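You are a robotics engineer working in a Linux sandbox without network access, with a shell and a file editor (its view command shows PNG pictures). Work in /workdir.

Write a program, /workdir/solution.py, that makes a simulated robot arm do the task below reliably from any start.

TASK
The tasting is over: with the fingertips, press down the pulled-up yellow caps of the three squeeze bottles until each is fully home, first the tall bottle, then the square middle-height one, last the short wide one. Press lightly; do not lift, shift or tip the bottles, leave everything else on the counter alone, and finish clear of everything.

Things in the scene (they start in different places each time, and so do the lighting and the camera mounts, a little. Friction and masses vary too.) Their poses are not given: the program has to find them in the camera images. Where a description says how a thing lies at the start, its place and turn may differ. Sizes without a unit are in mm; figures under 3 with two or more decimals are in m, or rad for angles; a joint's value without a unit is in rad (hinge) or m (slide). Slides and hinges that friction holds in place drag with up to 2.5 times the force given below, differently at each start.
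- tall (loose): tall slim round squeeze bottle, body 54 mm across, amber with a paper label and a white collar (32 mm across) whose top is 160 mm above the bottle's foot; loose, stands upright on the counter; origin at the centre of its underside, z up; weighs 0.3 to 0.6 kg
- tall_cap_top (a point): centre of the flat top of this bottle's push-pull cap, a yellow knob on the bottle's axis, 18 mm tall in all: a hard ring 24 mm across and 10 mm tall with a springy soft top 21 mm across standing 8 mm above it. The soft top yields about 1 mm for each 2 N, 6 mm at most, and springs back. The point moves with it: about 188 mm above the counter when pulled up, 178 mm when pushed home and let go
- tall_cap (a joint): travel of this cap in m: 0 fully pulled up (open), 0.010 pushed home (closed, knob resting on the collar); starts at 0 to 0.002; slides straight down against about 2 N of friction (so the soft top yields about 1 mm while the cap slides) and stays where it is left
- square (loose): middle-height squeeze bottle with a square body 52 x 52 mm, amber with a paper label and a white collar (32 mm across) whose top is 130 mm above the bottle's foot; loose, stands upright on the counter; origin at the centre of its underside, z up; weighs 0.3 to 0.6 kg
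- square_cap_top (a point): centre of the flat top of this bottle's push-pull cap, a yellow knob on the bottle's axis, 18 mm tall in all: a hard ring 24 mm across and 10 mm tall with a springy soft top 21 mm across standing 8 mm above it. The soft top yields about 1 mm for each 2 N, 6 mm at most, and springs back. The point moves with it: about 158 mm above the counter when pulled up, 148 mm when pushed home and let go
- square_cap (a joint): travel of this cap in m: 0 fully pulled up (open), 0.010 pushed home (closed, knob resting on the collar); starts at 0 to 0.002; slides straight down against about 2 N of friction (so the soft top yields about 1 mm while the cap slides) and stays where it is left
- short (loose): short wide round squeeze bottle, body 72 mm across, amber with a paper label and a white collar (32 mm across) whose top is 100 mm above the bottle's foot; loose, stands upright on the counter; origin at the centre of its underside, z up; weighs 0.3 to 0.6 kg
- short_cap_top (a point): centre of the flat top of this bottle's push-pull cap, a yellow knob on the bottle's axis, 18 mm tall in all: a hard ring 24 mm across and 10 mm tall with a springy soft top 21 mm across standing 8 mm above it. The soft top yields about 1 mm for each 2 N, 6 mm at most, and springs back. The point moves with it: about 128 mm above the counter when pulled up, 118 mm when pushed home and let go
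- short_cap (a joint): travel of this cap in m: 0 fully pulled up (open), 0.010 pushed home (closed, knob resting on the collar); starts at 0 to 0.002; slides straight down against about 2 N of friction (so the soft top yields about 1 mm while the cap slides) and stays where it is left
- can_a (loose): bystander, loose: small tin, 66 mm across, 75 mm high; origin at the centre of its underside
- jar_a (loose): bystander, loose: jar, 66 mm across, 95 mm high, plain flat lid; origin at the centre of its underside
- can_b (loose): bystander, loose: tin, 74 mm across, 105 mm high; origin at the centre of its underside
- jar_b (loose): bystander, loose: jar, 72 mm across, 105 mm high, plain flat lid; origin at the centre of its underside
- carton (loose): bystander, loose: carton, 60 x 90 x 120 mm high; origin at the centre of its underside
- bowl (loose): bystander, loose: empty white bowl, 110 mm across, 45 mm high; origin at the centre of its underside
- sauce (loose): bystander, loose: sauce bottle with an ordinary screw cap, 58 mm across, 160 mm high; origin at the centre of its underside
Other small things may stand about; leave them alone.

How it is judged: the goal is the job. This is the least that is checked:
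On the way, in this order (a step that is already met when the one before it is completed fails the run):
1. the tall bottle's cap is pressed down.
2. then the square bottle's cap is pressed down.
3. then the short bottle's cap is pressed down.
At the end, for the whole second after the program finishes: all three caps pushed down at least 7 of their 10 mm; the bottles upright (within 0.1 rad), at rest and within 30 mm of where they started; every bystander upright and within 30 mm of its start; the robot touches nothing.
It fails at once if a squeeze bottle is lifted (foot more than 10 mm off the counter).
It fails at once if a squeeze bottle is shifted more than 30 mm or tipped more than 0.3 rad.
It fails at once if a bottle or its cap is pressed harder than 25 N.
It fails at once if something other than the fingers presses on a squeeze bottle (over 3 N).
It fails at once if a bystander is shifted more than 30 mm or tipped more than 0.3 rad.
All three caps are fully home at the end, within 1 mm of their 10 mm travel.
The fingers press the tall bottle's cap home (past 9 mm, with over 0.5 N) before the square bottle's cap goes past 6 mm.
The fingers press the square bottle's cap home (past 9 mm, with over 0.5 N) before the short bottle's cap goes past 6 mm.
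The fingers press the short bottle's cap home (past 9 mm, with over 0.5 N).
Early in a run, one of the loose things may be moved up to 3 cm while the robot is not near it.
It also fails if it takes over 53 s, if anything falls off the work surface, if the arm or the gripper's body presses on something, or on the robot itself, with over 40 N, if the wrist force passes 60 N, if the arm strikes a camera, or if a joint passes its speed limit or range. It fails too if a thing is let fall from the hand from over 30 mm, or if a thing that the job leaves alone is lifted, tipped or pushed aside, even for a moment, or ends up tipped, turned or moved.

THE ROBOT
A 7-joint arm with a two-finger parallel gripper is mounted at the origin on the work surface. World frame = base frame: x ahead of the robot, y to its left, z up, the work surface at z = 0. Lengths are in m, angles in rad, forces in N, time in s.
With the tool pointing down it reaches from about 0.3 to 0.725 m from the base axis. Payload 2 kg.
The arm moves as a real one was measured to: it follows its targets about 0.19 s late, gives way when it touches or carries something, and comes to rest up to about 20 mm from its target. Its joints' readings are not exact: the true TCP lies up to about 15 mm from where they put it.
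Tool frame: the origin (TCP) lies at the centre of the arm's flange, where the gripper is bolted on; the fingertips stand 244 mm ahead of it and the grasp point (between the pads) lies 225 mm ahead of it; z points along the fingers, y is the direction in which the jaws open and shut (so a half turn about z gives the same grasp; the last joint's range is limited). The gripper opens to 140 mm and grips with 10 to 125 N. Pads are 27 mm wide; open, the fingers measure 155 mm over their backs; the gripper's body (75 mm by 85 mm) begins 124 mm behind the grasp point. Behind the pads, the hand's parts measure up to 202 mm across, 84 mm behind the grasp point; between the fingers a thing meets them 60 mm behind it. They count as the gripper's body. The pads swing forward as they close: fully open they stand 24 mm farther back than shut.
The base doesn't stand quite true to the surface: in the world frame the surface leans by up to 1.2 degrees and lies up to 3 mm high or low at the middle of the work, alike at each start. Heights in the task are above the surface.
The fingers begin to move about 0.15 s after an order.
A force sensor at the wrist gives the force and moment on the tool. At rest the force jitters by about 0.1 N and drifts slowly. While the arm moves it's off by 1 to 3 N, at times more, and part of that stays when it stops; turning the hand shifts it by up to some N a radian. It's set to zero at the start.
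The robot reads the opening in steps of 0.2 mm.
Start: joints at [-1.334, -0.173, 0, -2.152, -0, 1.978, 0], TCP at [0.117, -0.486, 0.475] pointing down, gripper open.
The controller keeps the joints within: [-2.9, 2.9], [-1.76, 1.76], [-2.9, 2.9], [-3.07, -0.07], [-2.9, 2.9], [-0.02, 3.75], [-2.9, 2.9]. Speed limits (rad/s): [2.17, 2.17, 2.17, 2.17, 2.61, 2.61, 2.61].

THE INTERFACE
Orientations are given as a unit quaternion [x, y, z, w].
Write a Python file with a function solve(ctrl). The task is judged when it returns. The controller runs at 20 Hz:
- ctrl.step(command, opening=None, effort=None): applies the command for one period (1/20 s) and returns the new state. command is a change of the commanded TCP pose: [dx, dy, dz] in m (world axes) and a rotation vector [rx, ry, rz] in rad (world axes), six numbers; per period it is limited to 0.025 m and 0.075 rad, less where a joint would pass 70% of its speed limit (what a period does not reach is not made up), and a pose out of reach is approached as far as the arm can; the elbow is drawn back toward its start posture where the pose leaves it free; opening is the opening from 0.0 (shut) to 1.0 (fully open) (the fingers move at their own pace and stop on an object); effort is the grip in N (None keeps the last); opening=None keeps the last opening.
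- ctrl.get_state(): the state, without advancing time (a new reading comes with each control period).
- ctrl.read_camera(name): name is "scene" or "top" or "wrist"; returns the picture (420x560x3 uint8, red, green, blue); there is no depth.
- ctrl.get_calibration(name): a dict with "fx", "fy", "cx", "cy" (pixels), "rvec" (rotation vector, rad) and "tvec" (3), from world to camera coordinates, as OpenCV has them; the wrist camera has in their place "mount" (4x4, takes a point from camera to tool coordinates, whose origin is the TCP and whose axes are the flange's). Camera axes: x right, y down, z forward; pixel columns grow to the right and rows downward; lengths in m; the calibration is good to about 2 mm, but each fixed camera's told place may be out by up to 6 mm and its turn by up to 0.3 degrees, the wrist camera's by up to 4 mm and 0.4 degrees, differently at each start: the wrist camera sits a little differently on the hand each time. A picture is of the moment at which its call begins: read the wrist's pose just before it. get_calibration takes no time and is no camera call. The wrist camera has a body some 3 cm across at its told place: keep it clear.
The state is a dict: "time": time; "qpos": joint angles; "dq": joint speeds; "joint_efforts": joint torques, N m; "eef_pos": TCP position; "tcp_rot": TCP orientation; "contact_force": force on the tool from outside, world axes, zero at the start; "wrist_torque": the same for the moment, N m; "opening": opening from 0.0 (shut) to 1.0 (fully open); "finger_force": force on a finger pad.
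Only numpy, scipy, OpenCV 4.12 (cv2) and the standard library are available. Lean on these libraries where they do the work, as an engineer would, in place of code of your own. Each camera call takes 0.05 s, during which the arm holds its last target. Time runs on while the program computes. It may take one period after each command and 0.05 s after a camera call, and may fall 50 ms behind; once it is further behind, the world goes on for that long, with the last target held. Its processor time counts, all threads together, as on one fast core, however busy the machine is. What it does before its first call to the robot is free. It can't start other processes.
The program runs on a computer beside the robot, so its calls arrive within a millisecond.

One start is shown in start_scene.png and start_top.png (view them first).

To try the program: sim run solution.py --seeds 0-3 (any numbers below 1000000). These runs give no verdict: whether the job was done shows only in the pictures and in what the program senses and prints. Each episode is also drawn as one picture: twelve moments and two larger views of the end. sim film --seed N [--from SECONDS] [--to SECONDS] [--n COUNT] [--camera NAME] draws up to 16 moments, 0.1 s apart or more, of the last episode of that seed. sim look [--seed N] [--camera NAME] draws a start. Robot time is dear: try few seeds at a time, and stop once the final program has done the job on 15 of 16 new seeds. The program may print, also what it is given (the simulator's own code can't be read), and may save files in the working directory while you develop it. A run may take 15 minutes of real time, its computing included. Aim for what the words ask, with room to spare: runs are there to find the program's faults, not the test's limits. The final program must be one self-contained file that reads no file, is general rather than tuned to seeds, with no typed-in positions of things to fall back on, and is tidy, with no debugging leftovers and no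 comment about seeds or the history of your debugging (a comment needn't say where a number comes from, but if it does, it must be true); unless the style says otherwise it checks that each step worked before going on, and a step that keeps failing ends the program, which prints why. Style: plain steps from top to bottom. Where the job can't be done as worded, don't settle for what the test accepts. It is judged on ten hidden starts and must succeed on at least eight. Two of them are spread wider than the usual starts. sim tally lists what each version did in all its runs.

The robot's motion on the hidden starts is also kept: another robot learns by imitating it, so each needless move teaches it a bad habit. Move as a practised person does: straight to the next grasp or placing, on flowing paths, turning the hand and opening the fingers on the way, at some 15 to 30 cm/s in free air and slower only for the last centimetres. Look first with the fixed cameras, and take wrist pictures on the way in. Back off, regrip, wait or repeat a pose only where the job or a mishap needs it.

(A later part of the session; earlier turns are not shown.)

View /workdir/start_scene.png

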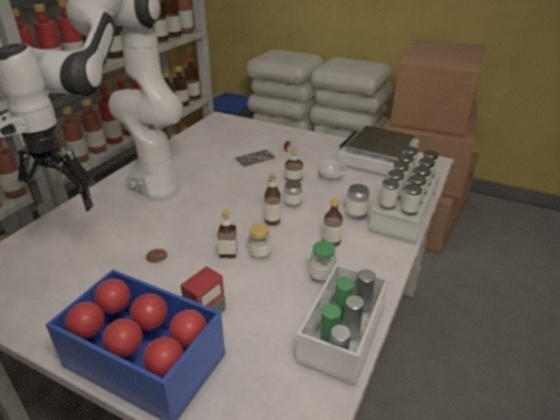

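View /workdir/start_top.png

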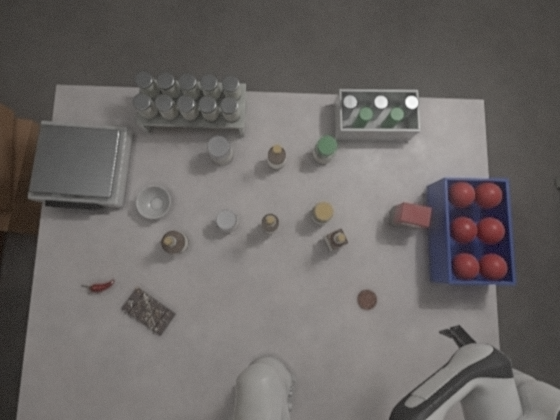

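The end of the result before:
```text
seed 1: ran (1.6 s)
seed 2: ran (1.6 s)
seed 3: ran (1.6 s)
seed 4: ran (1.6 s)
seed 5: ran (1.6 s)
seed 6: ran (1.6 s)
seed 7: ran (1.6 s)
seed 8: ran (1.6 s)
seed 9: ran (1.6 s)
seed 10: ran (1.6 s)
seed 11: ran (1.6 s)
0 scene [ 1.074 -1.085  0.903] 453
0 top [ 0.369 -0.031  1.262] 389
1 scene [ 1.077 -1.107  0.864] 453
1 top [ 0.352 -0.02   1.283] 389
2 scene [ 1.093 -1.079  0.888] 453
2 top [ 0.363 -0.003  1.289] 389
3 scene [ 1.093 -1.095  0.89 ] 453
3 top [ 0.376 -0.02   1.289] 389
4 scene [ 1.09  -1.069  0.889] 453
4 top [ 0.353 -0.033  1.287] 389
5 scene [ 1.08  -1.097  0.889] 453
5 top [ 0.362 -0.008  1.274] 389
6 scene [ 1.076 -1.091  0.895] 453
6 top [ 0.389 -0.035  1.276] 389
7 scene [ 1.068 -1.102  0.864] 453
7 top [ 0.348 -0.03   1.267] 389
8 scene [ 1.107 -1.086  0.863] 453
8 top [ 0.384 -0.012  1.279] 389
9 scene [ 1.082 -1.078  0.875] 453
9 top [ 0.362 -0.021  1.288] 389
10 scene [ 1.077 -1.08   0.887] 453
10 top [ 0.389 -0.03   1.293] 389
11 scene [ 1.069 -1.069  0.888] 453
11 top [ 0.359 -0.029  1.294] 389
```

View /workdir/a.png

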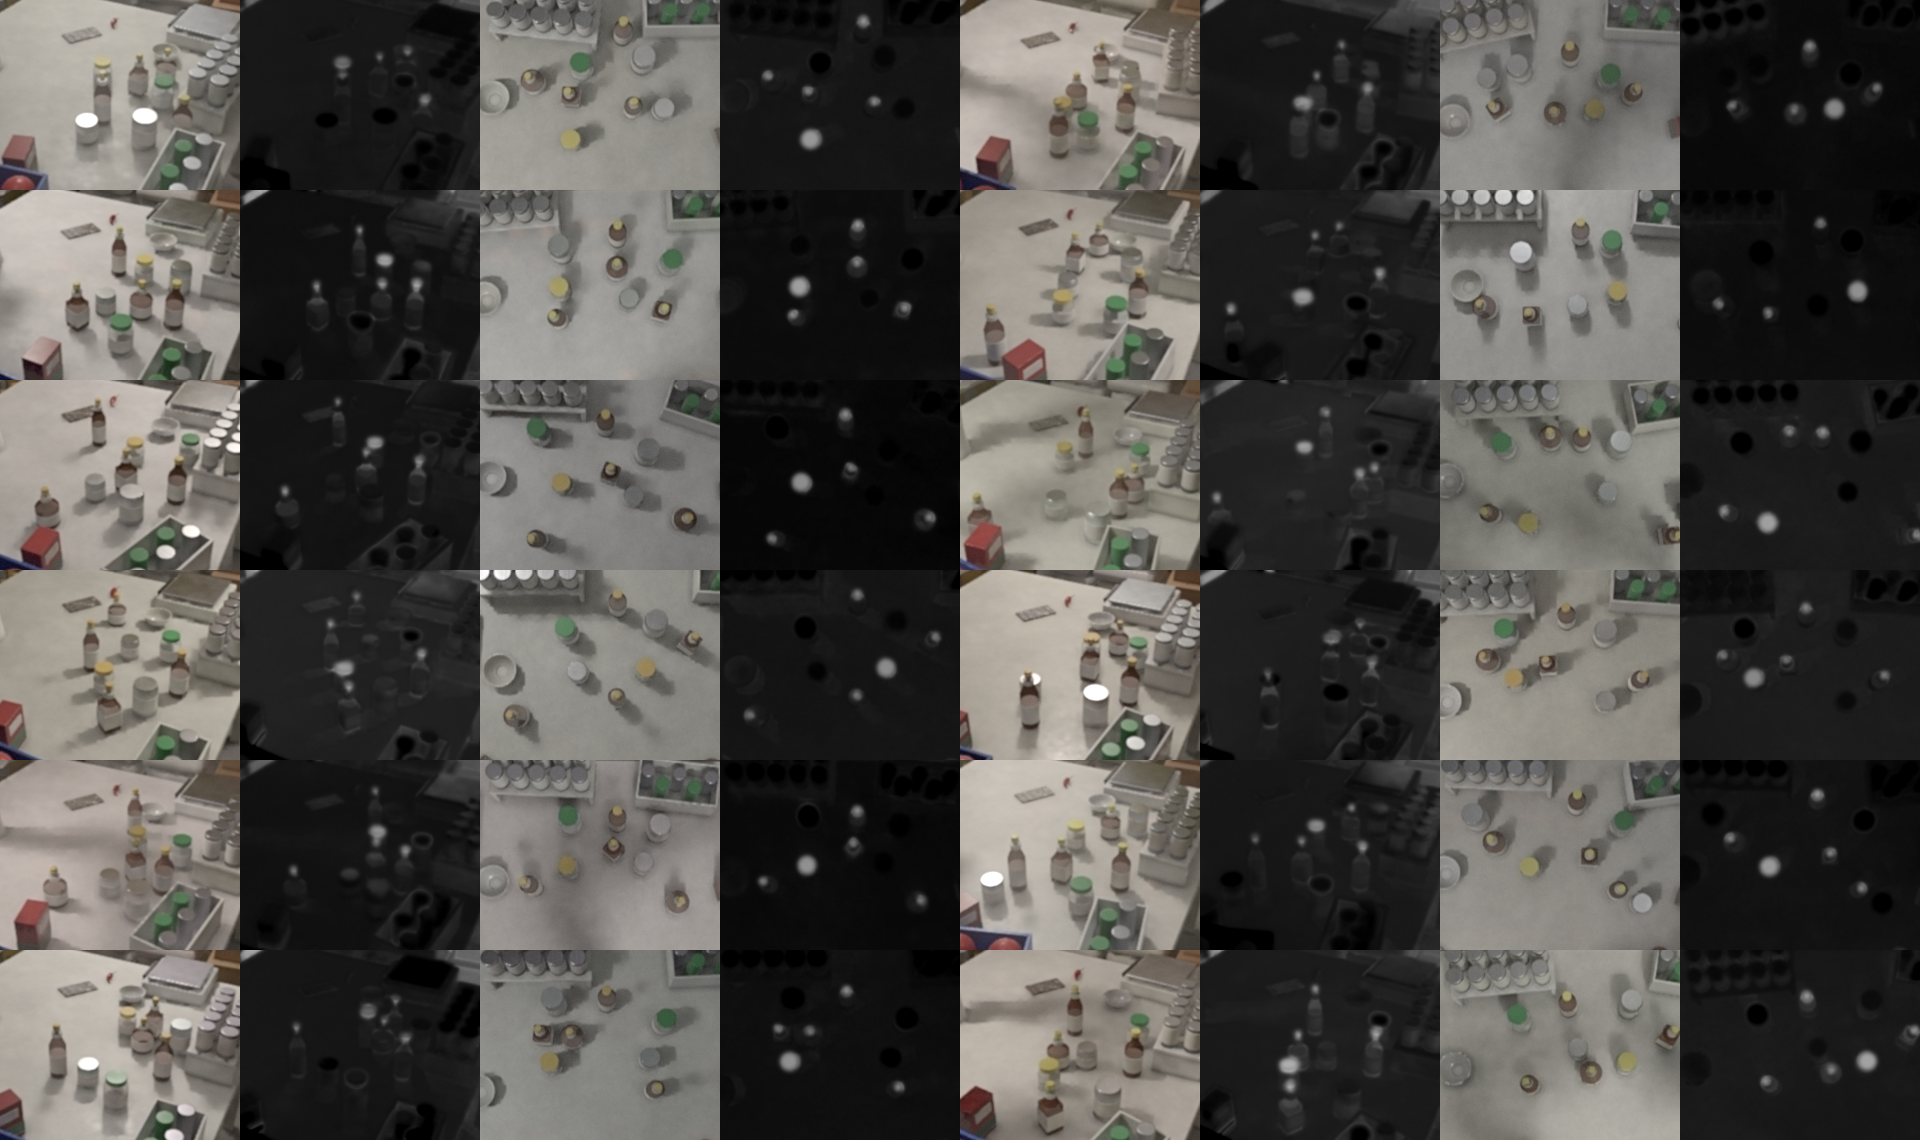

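```bash
cd /workdir; cat > v2.py <<'E'
import pickle,cv2,numpy as np
from scipy import ndimage as ni
def cam(c):
    R=cv2.Rodrigues(c['rvec'])[0];return np.array([[c['fx'],0,c['cx']],[0,c['fy'],c['cy']],[0,0,1]]),R,-R.T@c['tvec']
def proj(C,P):
    q=(P-C[2])@C[1].T@C[0].T;return q[...,:2]/q[...,2:]
def at(C,uv,z):
    d=C[1].T@np.linalg.solve(C[0],[*uv,1]);return C[2]+d*(z-C[2][2])/d[2]
def yel(im):
    im=im/np.median(im[150:300,180:380].reshape(-1,3),0)
    return ((np.minimum(im[...,0],im[...,1])-im[...,2])).astype('f4')
rows=[]
for s in range(12):
    o=pickle.load(open(f'd/s{s}.pkl','rb'))
    T=cam(o['top'][0]);S=cam(o['scene'][0]);ti=np.mean(o['top'][1],0);si=np.mean(o['scene'][1],0)
    y=yel(ti);g=ni.gaussian_filter(y,2);d=g-ni.gaussian_filter(y,5)
    t=[]
    for v,u in zip(*np.nonzero((g==ni.maximum_filter(g,13))&(d>.03))):
        p=at(T,(u,v),.155)
        if not(.25<np.hypot(*p[:2])<.85):continue
        w=y[v-12:v+13,u-12:u+13]; a=(w>g[v,u]*.55).sum()
        print(s,p.round(3),round(g[v,u],2),round(d[v,u],2),a)
        if a>150:continue
        r=p-S[2];e=np.array([r[1],-r[0],0]);e/=np.linalg.norm(e)
        A,Z=np.meshgrid(np.arange(-55,55)/1e3,np.arange(60,-190,-1)/1e3)
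        m=proj(S,p+A[...,None]*e+Z[...,None]*[0,0,1]).astype('f4')
        t.append(np.vstack([cv2.remap(si,m,None,cv2.INTER_CUBIC),cv2.resize(ti[v-20:v+20,u-20:u+20],(110,110),interpolation=cv2.INTER_CUBIC)]))
    rows.append(np.hstack((t+[t[0]*0]*4)[:4]))
cv2.imwrite('a.png',(np.vstack([np.hstack(rows[i:i+4]) for i in (0,4,8)])[...,::-1]*1.3).clip(0,255).astype('u1'))
E
python3 v2.py
```

View /workdir/a.png

```text
0 [ 0.795 -0.059  0.155] 0.24 0.13 76
0 [0.633 0.222 0.155] 0.2 0.12 65
0 [0.588 0.105 0.155] 0.2 0.12 59
0 [ 0.554 -0.088  0.155] 0.21 0.12 64
0 [ 0.489 -0.617  0.155] -0.01 0.03 20
0 [ 0.478 -0.644  0.155] -0.01 0.03 20
0 [0.446 0.098 0.155] 0.33 0.07 261
1 [ 0.756 -0.029  0.155] 0.24 0.13 76
1 [ 0.638 -0.024  0.155] 0.2 0.11 67
1 [0.569 0.149 0.155] 0.34 0.08 243
1 [ 0.5   -0.164  0.155] 0.21 0.12 66
1 [0.487 0.166 0.155] 0.22 0.13 64
2 [0.763 0.003 0.155] 0.24 0.13 75
2 [ 0.6   -0.015  0.155] 0.19 0.11 61
2 [0.552 0.129 0.155] 0.32 0.07 242
2 [ 0.455 -0.249  0.155] 0.2 0.11 67
2 [0.387 0.209 0.155] 0.21 0.12 65
3 [ 0.77  -0.008  0.155] 0.21 0.12 69
3 [ 0.646 -0.242  0.155] 0.17 0.1 62
3 [ 0.55  -0.095  0.155] 0.3 0.07 235
3 [ 0.468 -0.012  0.155] 0.18 0.1 64
3 [0.403 0.298 0.155] 0.17 0.1 66
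4 [ 0.711 -0.019  0.155] 0.25 0.13 77
4 [ 0.612 -0.008  0.155] 0.18 0.1 61
4 [0.545 0.13  0.155] 0.29 0.07 235
4 [0.493 0.258 0.155] 0.21 0.12 58
4 [ 0.442 -0.207  0.155] 0.2 0.11 62
5 [ 0.728 -0.006  0.155] 0.22 0.12 73
5 [0.615 0.195 0.155] 0.18 0.11 58
5 [0.605 0.104 0.155] 0.17 0.1 58
5 [0.517 0.162 0.155] 0.3 0.07 242
5 [ 0.44  -0.152  0.155] 0.18 0.11 61
5 [ 0.407 -0.652  0.155] -0.0 0.03 32
6 [ 0.726 -0.015  0.155] 0.24 0.13 78
6 [ 0.602 -0.216  0.155] 0.17 0.1 61
6 [0.543 0.206 0.155] 0.2 0.11 60
6 [ 0.541 -0.088  0.155] 0.24 0.06 243
6 [0.531 0.026 0.155] 0.18 0.09 68
7 [ 0.759 -0.018  0.155] 0.2 0.12 69
7 [ 0.552 -0.131  0.155] 0.31 0.07 245
7 [0.506 0.271 0.155] 0.18 0.1 60
7 [0.484 0.125 0.155] 0.19 0.11 61
7 [ 0.483 -0.374  0.155] 0.19 0.12 62
7 [ 0.466 -0.679  0.155] -0.01 0.03 32
8 [0.7   0.042 0.155] 0.2 0.11 68
8 [ 0.703 -0.056  0.155] 0.24 0.14 78
8 [0.459 0.221 0.155] 0.2 0.11 70
8 [0.427 0.093 0.155] 0.3 0.07 258
8 [ 0.403 -0.337  0.155] 0.2 0.12 66
9 [ 0.76  -0.002  0.155] 0.19 0.11 72
9 [0.618 0.249 0.155] 0.16 0.1 61
9 [0.601 0.061 0.155] 0.15 0.09 63
9 [ 0.545 -0.23   0.155] 0.16 0.1 60
9 [0.549 0.157 0.155] 0.28 0.07 231
10 [ 0.736 -0.037  0.155] 0.25 0.14 73
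10 [ 0.641 -0.492  0.155] -0.01 0.03 20
10 [0.595 0.217 0.155] 0.2 0.12 65
10 [ 0.561 -0.08   0.155] 0.19 0.11 60
10 [ 0.56  -0.63   0.155] -0.01 0.03 36
10 [0.515 0.099 0.155] 0.33 0.07 243
10 [ 0.457 -0.173  0.155] 0.2 0.12 61
11 [0.719 0.014 0.155] 0.28 0.15 83
11 [ 0.611 -0.307  0.155] 0.21 0.12 60
11 [ 0.516 -0.165  0.155] 0.34 0.08 240
11 [ 0.493 -0.059  0.155] 0.19 0.1 65
11 [0.462 0.135 0.155] 0.19 0.11 65
```

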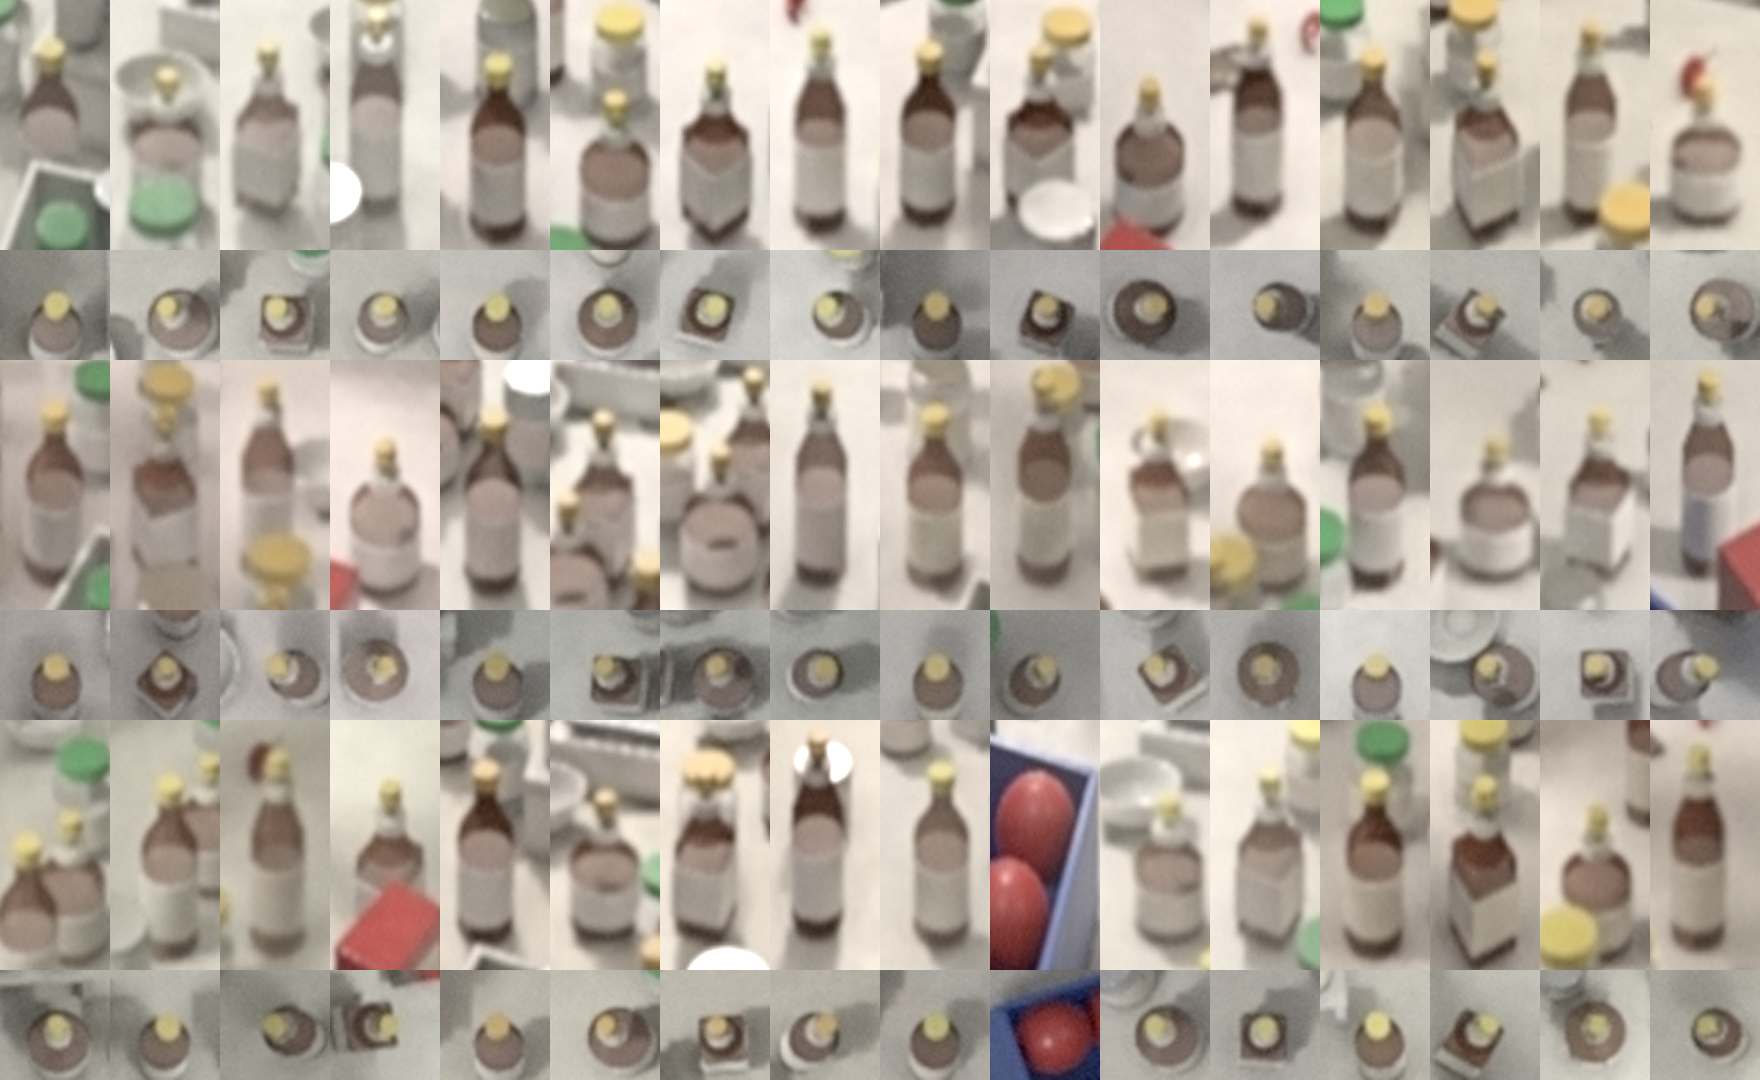

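```bash
cd /workdir; cat > vis.py <<'E'
import cv2
import numpy as np
from scipy import ndimage
from scipy.optimize import linear_sum_assignment
from scipy.spatial.transform import Rotation

ORDER = ("tall", "square", "short")
CAP_TOP = {"tall": 0.187, "square": 0.157, "short": 0.127, "sauce": 0.160}

# Rough looks of the bottles: colours relative to the counter's, and from the
# foot up a stack of cones (bottom height, bottom radius, top height, top radius).
YELLOW, WHITE, AMBER = (1.1, 1.0, 0.55), (1.0, 1.0, 1.0), (0.6, 0.47, 0.43)


def squeeze_bottle(radius, shoulder, collar):
    return [(WHITE, 0.010, radius, 0.7 * shoulder, radius),
            (AMBER, 0.7 * shoulder, radius, shoulder, radius),
            (AMBER, shoulder, radius, collar - 0.014, 0.014),
            (WHITE, collar - 0.014, 0.016, collar, 0.016),
            (YELLOW, collar + 0.009, 0.012, collar + 0.027, 0.0105)]


SHAPES = {"tall": squeeze_bottle(0.027, 0.120, 0.160),
          "square": squeeze_bottle(0.030, 0.095, 0.130),
          "short": squeeze_bottle(0.036, 0.068, 0.100),
          "sauce": [(WHITE, 0.010, 0.029, 0.075, 0.029),
                    (AMBER, 0.075, 0.029, 0.100, 0.029),
                    (AMBER, 0.100, 0.029, 0.128, 0.011),
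                    (AMBER, 0.128, 0.011, 0.146, 0.011),
                    (YELLOW, 0.146, 0.013, 0.160, 0.013)]}


class Failure(Exception):
    """A step did not work; the message says why."""


class View:
    """A picture with the pose of the camera that took it."""

    def __init__(self, image, calibration, axes, origin):
        self.image = image.astype(np.float32)
        self.image /= np.median(self.image[100:300:4, 160:400:4].reshape(-1, 3), axis=0)
        self.focal = np.array([calibration["fx"], calibration["fy"]])
        self.centre = np.array([calibration["cx"], calibration["cy"]])
        self.axes, self.origin = axes, origin

    def project(self, points):
        local = (points - self.origin) @ self.axes
        return local[..., :2] / local[..., 2:] * self.focal + self.centre

    def point_at_height(self, pixels, height):
        flat = (np.asarray(pixels) - self.centre) / self.focal
        rays = flat @ self.axes[:, :2].T + self.axes[:, 2]
        return self.origin + rays * (height - self.origin[2]) / rays[..., 2:]


def fixed_view(ctrl, name):
    calibration = ctrl.get_calibration(name)
    axes = Rotation.from_rotvec(calibration["rvec"]).as_matrix().T
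    image = np.mean([ctrl.read_camera(name) for _ in range(2)], axis=0, dtype=np.float32)
    return View(image, calibration, axes, -axes @ calibration["tvec"])


def yellowness(image):
    return np.minimum(image[..., 0], image[..., 1]) - image[..., 2]


def circle(centre, radius, count=24):
    angles = np.linspace(0, 2 * np.pi, count, endpoint=False)
    return centre + radius * np.c_[np.cos(angles), np.sin(angles), np.zeros(count)]


def small_yellow_spots(top):
    """Pixels of the cap-sized yellow spots in the top view, within the arm's surroundings."""
    yellow = yellowness(top.image)
    smooth = cv2.GaussianBlur(yellow, (0, 0), 2)
    contrast = smooth - cv2.GaussianBlur(yellow, (0, 0), 5)
    peaks = (smooth == cv2.dilate(smooth, np.ones((11, 11)))) & (smooth > 0.07)
    spots = []
    for row, col in np.argwhere(peaks & (contrast > 0.38 * smooth)):
        if 0.2 < np.hypot(*top.point_at_height((col, row), CAP_TOP["square"])[:2]) < 0.9:
            patch = cv2.getRectSubPix(yellow, (13, 13), (float(col), float(row)))
            middle = ndimage.center_of_mass(np.maximum(patch - 0.5 * smooth[row, col], 0))
            spots.append(np.array([col, row]) + middle[::-1] - 6)
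    return spots


def colour_features(image):
    red, green, blue = cv2.split(image)
    return cv2.merge([0.25 * green, 1.5 * (red - green) / (red + 0.2), green - blue])


def likeness(view, shape, foot, slack):
    """How well a drawing of the bottle fits the picture, for shifts of up to slack pixels."""
    outlines = [view.project(np.vstack([circle(foot + [0, 0, z0], r0), circle(foot + [0, 0, z1], r1)]))
                for _, z0, r0, z1, r1 in shape]
    upper_part = np.vstack(outlines[1:])
    corner = np.floor(upper_part.min(axis=0)) - 2
    width, height = (np.ceil(upper_part.max(axis=0)) + 3 - corner).astype(int)
    drawing = np.full((4 * height, 4 * width, 3), 0.95, np.float32)
    for (colour, *_), outline in zip(shape, outlines):
        hull = cv2.convexHull(np.rint(4 * (outline - corner) + 1.5).astype(np.int32))
        cv2.fillConvexPoly(drawing, hull, colour)
    drawing = cv2.resize(drawing, (width, height), interpolation=cv2.INTER_AREA)
    drawing = cv2.GaussianBlur(drawing, (0, 0), 0.8)
    patch = cv2.warpAffine(view.image, np.c_[np.eye(2), slack - corner],
                           (width + 2 * slack, height + 2 * slack), borderValue=WHITE)
    return cv2.matchTemplate(colour_features(patch), colour_features(drawing), cv2.TM_CCOEFF_NORMED)


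def find_caps(ctrl):
    """Tell the bottles apart in the two fixed cameras; returns their cap tops by name."""
    top, scene = fixed_view(ctrl, "top"), fixed_view(ctrl, "scene")
    spots = small_yellow_spots(top)
    names = list(SHAPES)
    scores = np.zeros((len(names), len(spots), 11 * 11))
    for i, name in enumerate(names):
        for j, spot in enumerate(spots):
            foot = top.point_at_height(spot, CAP_TOP[name] - 0.006) * [1, 1, 0]
            from_side = ndimage.maximum_filter(likeness(scene, SHAPES[name], foot, 5), 3)
            scores[i, j] = (from_side.ravel() + likeness(top, SHAPES[name], foot, 1).max()) / 2
    # The cameras' calibration error shifts all bottles alike, so one shift is chosen for all.
    options = [(table, *linear_sum_assignment(table, maximize=True)) for table in np.moveaxis(scores, 2, 0)]
    table, rows, cols = max(options, key=lambda option: option[0][option[1], option[2]].sum())
    find_caps.dbg = scores, table, cols
    return {names[i]: top.point_at_height(spots[j], CAP_TOP[names[i]] - 0.006) + [0, 0, 0.006]
            for i, j in zip(rows, cols) if table[i, j] > 0.45}
E
cat > t1.py <<'E'
import pickle,sys,time,itertools,glob
from vis import *
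class C:
    def __init__(s,f): s.o=pickle.load(open(f,'rb'));s.k=0
    def get_calibration(s,n):return s.o[n][0]
    def read_camera(s,n): s.k+=1;return s.o[n][1][s.k%2]
for k in range(12):
    c=C(f'd/s{k}.pkl');t=time.process_time();r=find_caps(c);t=time.process_time()-t
    sc,tb,cols=find_caps.dbg
    al=sorted([(sc[range(4),p].sum(0).max(),p) for p in itertools.permutations(range(sc.shape[1]),4)])[::-1]
    print(k,sc.shape[1],cols,tb[range(4),cols].round(2),'margin %.2f'%(al[0][0]-al[1][0]),al[1][1],'%.2f'%t)
E
python3 t1.py
cat vis.py > ex.py; cat >> ex.py <<'E'
import pickle
def solve(ctrl):
    caps=find_caps(ctrl); print(caps)
    s=ctrl.get_state(); cmd=s['eef_pos'].copy(); log=[];ims=[]
    def go(p,T,pic=0,lin=False):
        nonlocal cmd
        p0=cmd.copy();n=int(T*20)
        for i in range(1,n+1):
            u=i/n
            if not lin:u=u*u*(3-2*u)
            q=p0+(p-p0)*u
            s=ctrl.step(np.r_[q-cmd,0,0,0],opening=0,effort=30);cmd=q;log.append((cmd,s))
            if pic and i%pic==0: ims.append((ctrl.get_state(),ctrl.read_camera('wrist')))
    p=caps['tall']+[0,0,.244+.05]
    go(p,3.5,8);go(p,1,10)
    go(p-[0,0,.025],.8,8);go(cmd,.5,10)
    go(cmd+[.01,0,0],1,0,True);go(cmd+[-.01,0,0],1,0,True);go(cmd+[0,.01,0],1,0,True);go(cmd+[0,-.01,0],1,20,True)
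    pickle.dump((log,ims,ctrl.get_calibration('wrist'),caps),open('/workdir/d/ex.pkl','wb'))
E
sim run ex.py --seeds 0
cat > t2.py <<'E'
import pickle
from vis import *
np.set_printoptions(suppress=True,linewidth=200,precision=1)
log,ims,cal,caps=pickle.load(open('d/ex.pkl','rb'))
R0=Rotation.from_quat(log[0][1]['tcp_rot'])
for c,s in log[::3]:
    print('%.2f'%s['time'],c*1e3,(s['eef_pos']-c)*1e3,(Rotation.from_quat(s['tcp_rot'])*R0.inv()).as_rotvec()*1e3,s['contact_force'],'%.2f'%s['opening'],s['qpos'])
I=[i[1][...,::-1] for i in ims][-12:]
cv2.imwrite('a.png',np.vstack([np.hstack(I[i:i+4]) for i in (0,4,8)]))
cv2.imwrite('b.png',cv2.resize(I[-1][120:340,170:400],None,fx=5,fy=5,interpolation=cv2.INTER_CUBIC))
E
python3 t2.py
```

View /workdir/a.png

View /workdir/b.png

```text
0 4 [3 2 1 0] [0.77 0.78 0.82 0.83] margin 0.11 (3, 0, 1, 2) 0.04
1 4 [3 2 1 0] [0.81 0.8  0.87 0.88] margin 0.15 (3, 0, 1, 2) 0.04
2 4 [3 1 2 0] [0.77 0.72 0.86 0.85] margin 0.15 (3, 0, 2, 1) 0.03
3 4 [2 1 3 0] [0.78 0.78 0.6  0.83] margin 0.15 (2, 0, 3, 1) 0.03
4 4 [2 1 3 0] [0.84 0.8  0.81 0.9 ] margin 0.15 (2, 0, 3, 1) 0.03
5 4 [3 1 2 0] [0.78 0.7  0.64 0.81] margin 0.13 (3, 0, 2, 1) 0.03
6 4 [1 2 3 0] [0.8  0.79 0.76 0.9 ] margin 0.12 (1, 0, 3, 2) 0.03
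7 4 [3 2 1 0] [0.85 0.8  0.82 0.85] margin 0.12 (3, 0, 1, 2) 0.04
8 4 [2 3 0 1] [0.81 0.6  0.74 0.86] margin 0.11 (2, 1, 0, 3) 0.03
9 4 [3 2 1 0] [0.75 0.73 0.74 0.82] margin 0.14 (3, 0, 1, 2) 0.03
10 4 [3 2 1 0] [0.8  0.8  0.84 0.88] margin 0.13 (3, 0, 1, 2) 0.03
11 4 [3 1 2 0] [0.86 0.84 0.75 0.87] margin 0.18 (3, 0, 2, 1) 0.03
seed 0: ran (12.0 s)
  peaks (forces smoothed over 0.04 s; joint_speed as a share of its limit): {'wrist_N': 1.16, 'joint_speed': 0.2}
  printed:
    {'tall': array([ 0.54993355, -0.08683334,  0.187     ]), 'square': array([0.58740418, 0.10437409, 0.157     ]), 'short': array([0.64033415, 0.22894635, 0.127     ]), 'sauce': array([ 0.79619096, -0.05924024,  0.16      ])}
seed 0 drawn, picture: /workdir/pics/film_13_0.png
1 run
0.25 [ 117.6 -486.   473.3] [-0.3 -0.2 -0. ] [0. 0. 0.] [-0.1 -0.2  0. ] 1.00 [-1.3 -0.2  0.  -2.2 -0.   2.  -0. ]
0.40 [ 121.4 -482.5  473.3] [-4.1 -3.8 -0.1] [-0.  0.  0.] [ 0.1 -0.1 -0.3] 0.93 [-1.3 -0.2  0.  -2.2 -0.   2.  -0. ]
0.55 [ 129.5 -475.1  473.5] [-11.3 -10.8  -0.7] [1.  0.3 1.9] [-0.6 -0.3 -0.4] 0.66 [-1.3 -0.2  0.  -2.2 -0.   2.   0. ]
0.75 [ 141.3 -464.1  473.7] [-14.3 -18.2  -3.5] [ 6.   3.  15.8] [-0.6 -0.2 -0. ] 0.30 [-1.3 -0.2  0.  -2.2 -0.   2.   0. ]
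0.90 [ 156.6 -450.1  474. ] [-19.5 -26.3  -5. ] [ 8.4  5.9 19.9] [-0.9 -0.6 -0.3] 0.04 [-1.3 -0.2  0.  -2.2  0.   2.   0. ]
1.05 [ 174.8 -433.2  474.3] [-22.7 -31.8  -5.2] [ 8.6  6.3 21.1] [-0.7 -0.4 -0.2] 0.00 [-1.3 -0.2  0.  -2.2  0.   2.   0.1]
1.25 [ 195.7 -414.   474.7] [-20.1 -30.7  -4. ] [ 5.8  6.8 23.8] [-0.5 -0.3  0.1] 0.00 [-1.3 -0.2  0.1 -2.2  0.   2.   0.1]
1.40 [ 218.7 -392.7  475.1] [-26.2 -36.   -3.7] [ 4.9  4.8 22.8] [-0.8  0.6 -0.5] 0.00 [-1.2 -0.3  0.1 -2.2  0.   2.   0.1]
1.60 [ 243.5 -369.8  475.5] [-19.8 -31.4  -3.8] [ 3.6  3.1 23.3] [ 0.5  1.2 -0.3] 0.00 [-1.2 -0.3  0.1 -2.3  0.   2.   0.2]
1.75 [ 269.6 -345.7  476. ] [-25.4 -35.8  -3.6] [ 0.4  3.7 25. ] [-0.4  0.3 -0.7] 0.00 [-1.2 -0.3  0.2 -2.3  0.1  2.   0.3]
1.90 [ 296.7 -320.6  476.5] [-30.  -39.8  -3.7] [-0.4  1.  23.3] [-0.4 -0.6 -0.1] 0.00 [-1.1 -0.3  0.2 -2.3  0.1  2.   0.3]
2.10 [ 324.4 -295.1  477. ] [-22.  -31.9  -3.6] [-4.   0.8 25.8] [0.3 0.6 0.1] 0.00 [-1.1 -0.3  0.2 -2.3  0.1  2.   0.4]
2.25 [ 352.2 -269.5  477.5] [-28.7 -36.3  -3.9] [-5.4  0.2 24.8] [-0.5 -0.6  0.6] 0.00 [-1.  -0.4  0.3 -2.3  0.1  2.   0.5]
2.40 [ 379.7 -244.   478. ] [-33.2 -36.2  -5.8] [-4.3  2.  23. ] [-0.4 -0.3 -0.8] 0.00 [-1.  -0.4  0.3 -2.3  0.1  2.   0.5]
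2.60 [ 406.5 -219.3  478.4] [-31.4 -24.8  -5.7] [-12.2   5.2  24.7] [-0.4 -0.1 -0.5] 0.00 [-0.9 -0.4  0.3 -2.3  0.1  2.   0.6]
2.75 [ 432.3 -195.5  478.9] [-38.6 -26.8  -3.6] [-18.7   2.7  22.1] [-0.6  0.1 -0.6] 0.00 [-0.9 -0.3  0.4 -2.3  0.1  2.   0.7]
2.95 [ 456.5 -173.1  479.3] [-31.5 -17.5  -2.4] [-16.9  -2.1  20.4] [0.8 0.8 0.5] 0.00 [-0.9 -0.3  0.4 -2.3  0.1  2.   0.8]
3.10 [ 478.8 -152.5  479.7] [-34.4 -19.7  -3. ] [-8.9 -5.3 20. ] [ 0.   0.5 -0. ] 0.00 [-0.8 -0.3  0.4 -2.2  0.1  2.   0.9]
3.25 [ 498.9 -134.   480.1] [-35.2 -21.1  -2.9] [-0.7 -9.5 16.8] [-0.2 -0.4  0.2] 0.00 [-0.8 -0.2  0.4 -2.2  0.1  2.   0.9]
3.45 [ 516.2 -118.   480.4] [-26.6 -13.2  -2.9] [  1.1 -11.5  17.6] [-0.1  0.8  0.5] 0.00 [-0.7 -0.2  0.4 -2.1  0.1  2.   1. ]
3.60 [ 530.3 -104.9  480.6] [-26.5 -14.3  -3.5] [  1.6 -12.5  17.3] [-0.8 -0.1 -0.9] 0.00 [-0.7 -0.1  0.4 -2.1  0.1  2.   1. ]
3.75 [540.9 -95.1 480.8] [-23.  -12.2  -3.5] [  1.2 -15.1  17.2] [-0.2  0.2 -0.6] 0.00 [-0.7 -0.1  0.4 -2.1  0.1  2.   1.1]
3.95 [547.6 -89.  481. ] [-14.5  -4.6  -4.2] [  2.5 -18.   19.1] [-0.3  0.6 -0.3] 0.00 [-0.6 -0.1  0.4 -2.   0.   2.   1.1]
4.10 [549.9 -86.8 481. ] [-9.9 -1.5 -4.5] [  3.7 -19.   19.2] [-0.   0.1 -0.2] 0.00 [-0.6 -0.   0.4 -2.   0.   2.   1.1]
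4.25 [549.9 -86.8 481. ] [-6.   0.8 -4.5] [  5.6 -18.8  19. ] [0.3 0.2 0.1] 0.00 [-0.6 -0.   0.4 -2.   0.   2.   1.1]
4.40 [549.9 -86.8 481. ] [-4.9  0.5 -4.6] [  7.1 -18.3  18.5] [-0.4  0.1 -0.4] 0.00 [-0.6 -0.   0.4 -2.   0.   2.   1.1]
4.55 [549.9 -86.8 481. ] [-4.8 -0.1 -4.4] [  7.6 -18.   17.8] [-0.1  0.1 -0.2] 0.00 [-0.5 -0.   0.4 -2.   0.   2.   1.1]
4.75 [549.9 -86.8 481. ] [-4.8 -0.1 -4.3] [  7.9 -18.1  18. ] [-0.2 -0.2 -0.1] 0.00 [-0.5 -0.   0.4 -2.   0.   2.   1.1]
4.90 [549.9 -86.8 481. ] [-4.8 -0.  -4.2] [  8.  -18.1  18.2] [-0.2  0.1 -0.4] 0.00 [-0.5 -0.   0.3 -2.   0.   2.   1.1]
5.05 [549.9 -86.8 481. ] [-4.9 -0.1 -4.2] [  8.2 -18.2  18.2] [-0.4 -0.  -0.2] 0.00 [-0.5 -0.   0.3 -2.   0.   2.   1.1]
5.25 [549.9 -86.8 480.7] [-4.9 -0.1 -4. ] [  8.5 -18.2  18.3] [-0.5 -0.3 -0.3] 0.00 [-0.5 -0.   0.3 -2.   0.   2.   1.1]
5.40 [549.9 -86.8 477.1] [-4.8 -0.1 -0.5] [  8.7 -17.9  18.3] [-0.5  0.2 -0.3] 0.00 [-0.4 -0.   0.3 -2.   0.   2.   1.1]
5.55 [549.9 -86.8 470.8] [-4.4 -0.2  4.4] [  9.5 -15.4  18.3] [-0.2  0.   0.4] 0.00 [-0.4 -0.   0.3 -2.   0.   2.   1.1]
5.75 [549.9 -86.8 463.9] [-3.1 -0.5  5.9] [12.4 -6.  18.3] [ 0.1 -0.1  0.1] 0.00 [-0.4 -0.   0.3 -2.   0.   2.   1.1]
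5.90 [549.9 -86.8 458.3] [-2.1 -0.8  6.9] [14.8  2.  18.2] [-0.1 -0.3  0.3] 0.00 [-0.4 -0.   0.2 -2.   0.   2.   1.1]
6.05 [549.9 -86.8 456. ] [-1.2 -1.1  4.5] [16.7  8.5 18. ] [-0.3  0.2 -0. ] 0.00 [-0.4  0.   0.2 -2.   0.   2.   1.1]
6.25 [549.9 -86.8 456. ] [-0.6 -1.2  0.4] [17.7 11.5 18.1] [-0.2  0.1 -0.3] 0.00 [-0.4  0.   0.2 -2.   0.   2.   1.1]
6.40 [549.9 -86.8 456. ] [-0.6 -1.2  0.2] [17.7 11.5 18.1] [-0.   0.  -0.3] 0.00 [-0.4  0.   0.2 -2.   0.   2.   1.1]
6.55 [549.9 -86.8 456. ] [-0.5 -1.2  0.2] [17.5 11.4 18.1] [-0.   0.1 -0.1] 0.00 [-0.4  0.   0.2 -2.   0.   2.   1.1]
6.75 [550.9 -86.8 456. ] [-1.5 -1.1  0.2] [17.4 11.4 18.2] [0.1 0.3 0.1] 0.00 [-0.3  0.   0.2 -2.   0.   2.   1.1]
6.90 [552.4 -86.8 456. ] [-3.  -1.   0.2] [17.2 11.  18.1] [-0.3  0.1  0.2] 0.00 [-0.3  0.   0.2 -2.   0.   2.   1.1]
7.05 [553.9 -86.8 456. ] [-4.3 -0.8  0.2] [16.7 10.3 18. ] [-0.1  0.  -0. ] 0.00 [-0.3  0.   0.2 -2.   0.   2.   1.1]
7.20 [555.4 -86.8 456. ] [-5.4 -0.6 -0.3] [16.3 10.  18. ] [-0.2  0.5 -0.1] 0.00 [-0.3  0.   0.2 -2.   0.   2.   1.2]
7.35 [556.9 -86.8 456. ] [-6.5 -0.4 -1.1] [16.1  9.9 18. ] [ 0.1  0.3 -0. ] 0.00 [-0.3  0.   0.2 -2.   0.   2.   1.2]
7.50 [558.4 -86.8 456. ] [-7.6 -0.2 -1.9] [15.9  9.8 18. ] [ 0.1 -0.  -0.1] 0.00 [-0.3  0.   0.1 -2.   0.   2.   1.2]
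7.65 [559.9 -86.8 456. ] [-8.6 -0.1 -2.5] [15.7  9.7 18. ] [ 0.   0.1 -0.2] 0.00 [-0.3  0.   0.1 -2.   0.   2.   1.2]
7.80 [558.4 -86.8 456. ] [-6.3  0.  -2.7] [15.6  9.5 18. ] [ 0.4  0.5 -0.2] 0.00 [-0.3  0.   0.1 -2.   0.   2.   1.2]
7.95 [556.9 -86.8 456. ] [-4.6 -0.1 -2.8] [15.6  9.6 17.9] [ 0.3  0.4 -0.1] 0.00 [-0.3  0.   0.1 -2.   0.   2.   1.2]
8.10 [555.4 -86.8 456. ] [-3.2 -0.3 -2.8] [15.5  9.7 17.4] [0.4 0.6 0.1] 0.00 [-0.3  0.   0.1 -2.   0.   2.   1.2]
8.25 [553.9 -86.8 456. ] [-1.7 -0.6 -2.8] [15.3  9.6 16.9] [0.1 0.2 0.2] 0.00 [-0.3  0.   0.1 -2.   0.   2.   1.2]
8.40 [552.4 -86.8 456. ] [-0.2 -0.8 -2.8] [15.2  9.7 16.5] [-0.   0.1  0. ] 0.00 [-0.3  0.   0.1 -2.   0.   2.   1.2]
8.55 [550.9 -86.8 456. ] [ 1.2 -1.  -2.8] [15.1  9.7 16.1] [-0.1  0.3 -0.1] 0.00 [-0.3  0.   0.1 -2.   0.   2.   1.2]
8.70 [549.9 -86.3 456. ] [ 2.2 -1.7 -2.8] [15.   9.8 15.7] [0.  0.2 0. ] 0.00 [-0.3  0.   0.1 -2.   0.   2.   1.2]
8.85 [549.9 -84.8 456. ] [ 2.2 -3.1 -2.8] [14.9  9.8 15.8] [-0.1  0.2 -0.1] 0.00 [-0.3  0.   0.1 -2.   0.   2.   1.2]
9.00 [549.9 -83.3 456. ] [ 2.4 -3.5 -2.8] [14.8  9.8 17.6] [-0.3 -0.1  0.1] 0.00 [-0.2  0.   0.1 -2.   0.   2.   1.2]
9.15 [549.9 -81.8 456. ] [ 2.7 -3.4 -2.8] [14.7  9.9 18.7] [-0.2 -0.1 -0. ] 0.00 [-0.2  0.   0.1 -2.   0.   2.   1.2]
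9.30 [549.9 -80.3 456. ] [ 2.9 -3.3 -2.8] [14.6  9.9 19. ] [-0.2 -0.2  0.1] 0.00 [-0.2  0.   0.1 -2.   0.   2.   1.2]
9.45 [549.9 -78.8 456. ] [ 3.1 -3.3 -2.8] [14.6 10.  19.1] [-0.3 -0.  -0.1] 0.00 [-0.2  0.   0.1 -2.   0.   2.   1.2]
9.60 [549.9 -77.3 456. ] [ 3.3 -3.4 -2.8] [14.5 10.1 19.1] [-0.1 -0.3  0.1] 0.00 [-0.2  0.   0.1 -2.   0.   2.   1.2]
9.75 [549.9 -77.8 456. ] [ 3.5 -1.4 -2.8] [14.4 10.1 19.1] [-0.4 -0.5 -0.1] 0.00 [-0.2  0.   0.1 -2.   0.   2.   1.2]
9.90 [549.9 -79.3 456. ] [ 3.6  0.5 -2.8] [14.3 10.1 19.1] [-0.3 -0.1 -0. ] 0.00 [-0.2  0.   0.1 -2.   0.   2.   1.2]
10.05 [549.9 -80.8 456. ] [ 3.4  0.6 -2.8] [14.2 10.1 16.5] [-0.4  0.  -0.1] 0.00 [-0.2  0.   0.1 -2.   0.   2.   1.2]
10.20 [549.9 -82.3 456. ] [ 3.2  0.4 -2.8] [14.2 10.1 13.3] [-0.2  0.1 -0.1] 0.00 [-0.2  0.   0.1 -2.   0.   2.   1.2]
10.35 [549.9 -83.8 456. ] [ 2.9  0.4 -2.8] [14.1 10.1 10.8] [-0.1 -0.2 -0.1] 0.00 [-0.2  0.   0.1 -2.   0.   2.   1.2]
10.50 [549.9 -85.3 456. ] [ 2.7  0.7 -2.8] [14.  10.1  8.5] [-0.   0.4  0.1] 0.00 [-0.2  0.   0.1 -2.   0.   2.   1.2]
10.65 [549.9 -86.8 456. ] [ 2.5  0.9 -2.9] [14.  10.2  6.1] [0.1 0.2 0.2] 0.00 [-0.2  0.   0.1 -2.   0.   2.   1.2]
```

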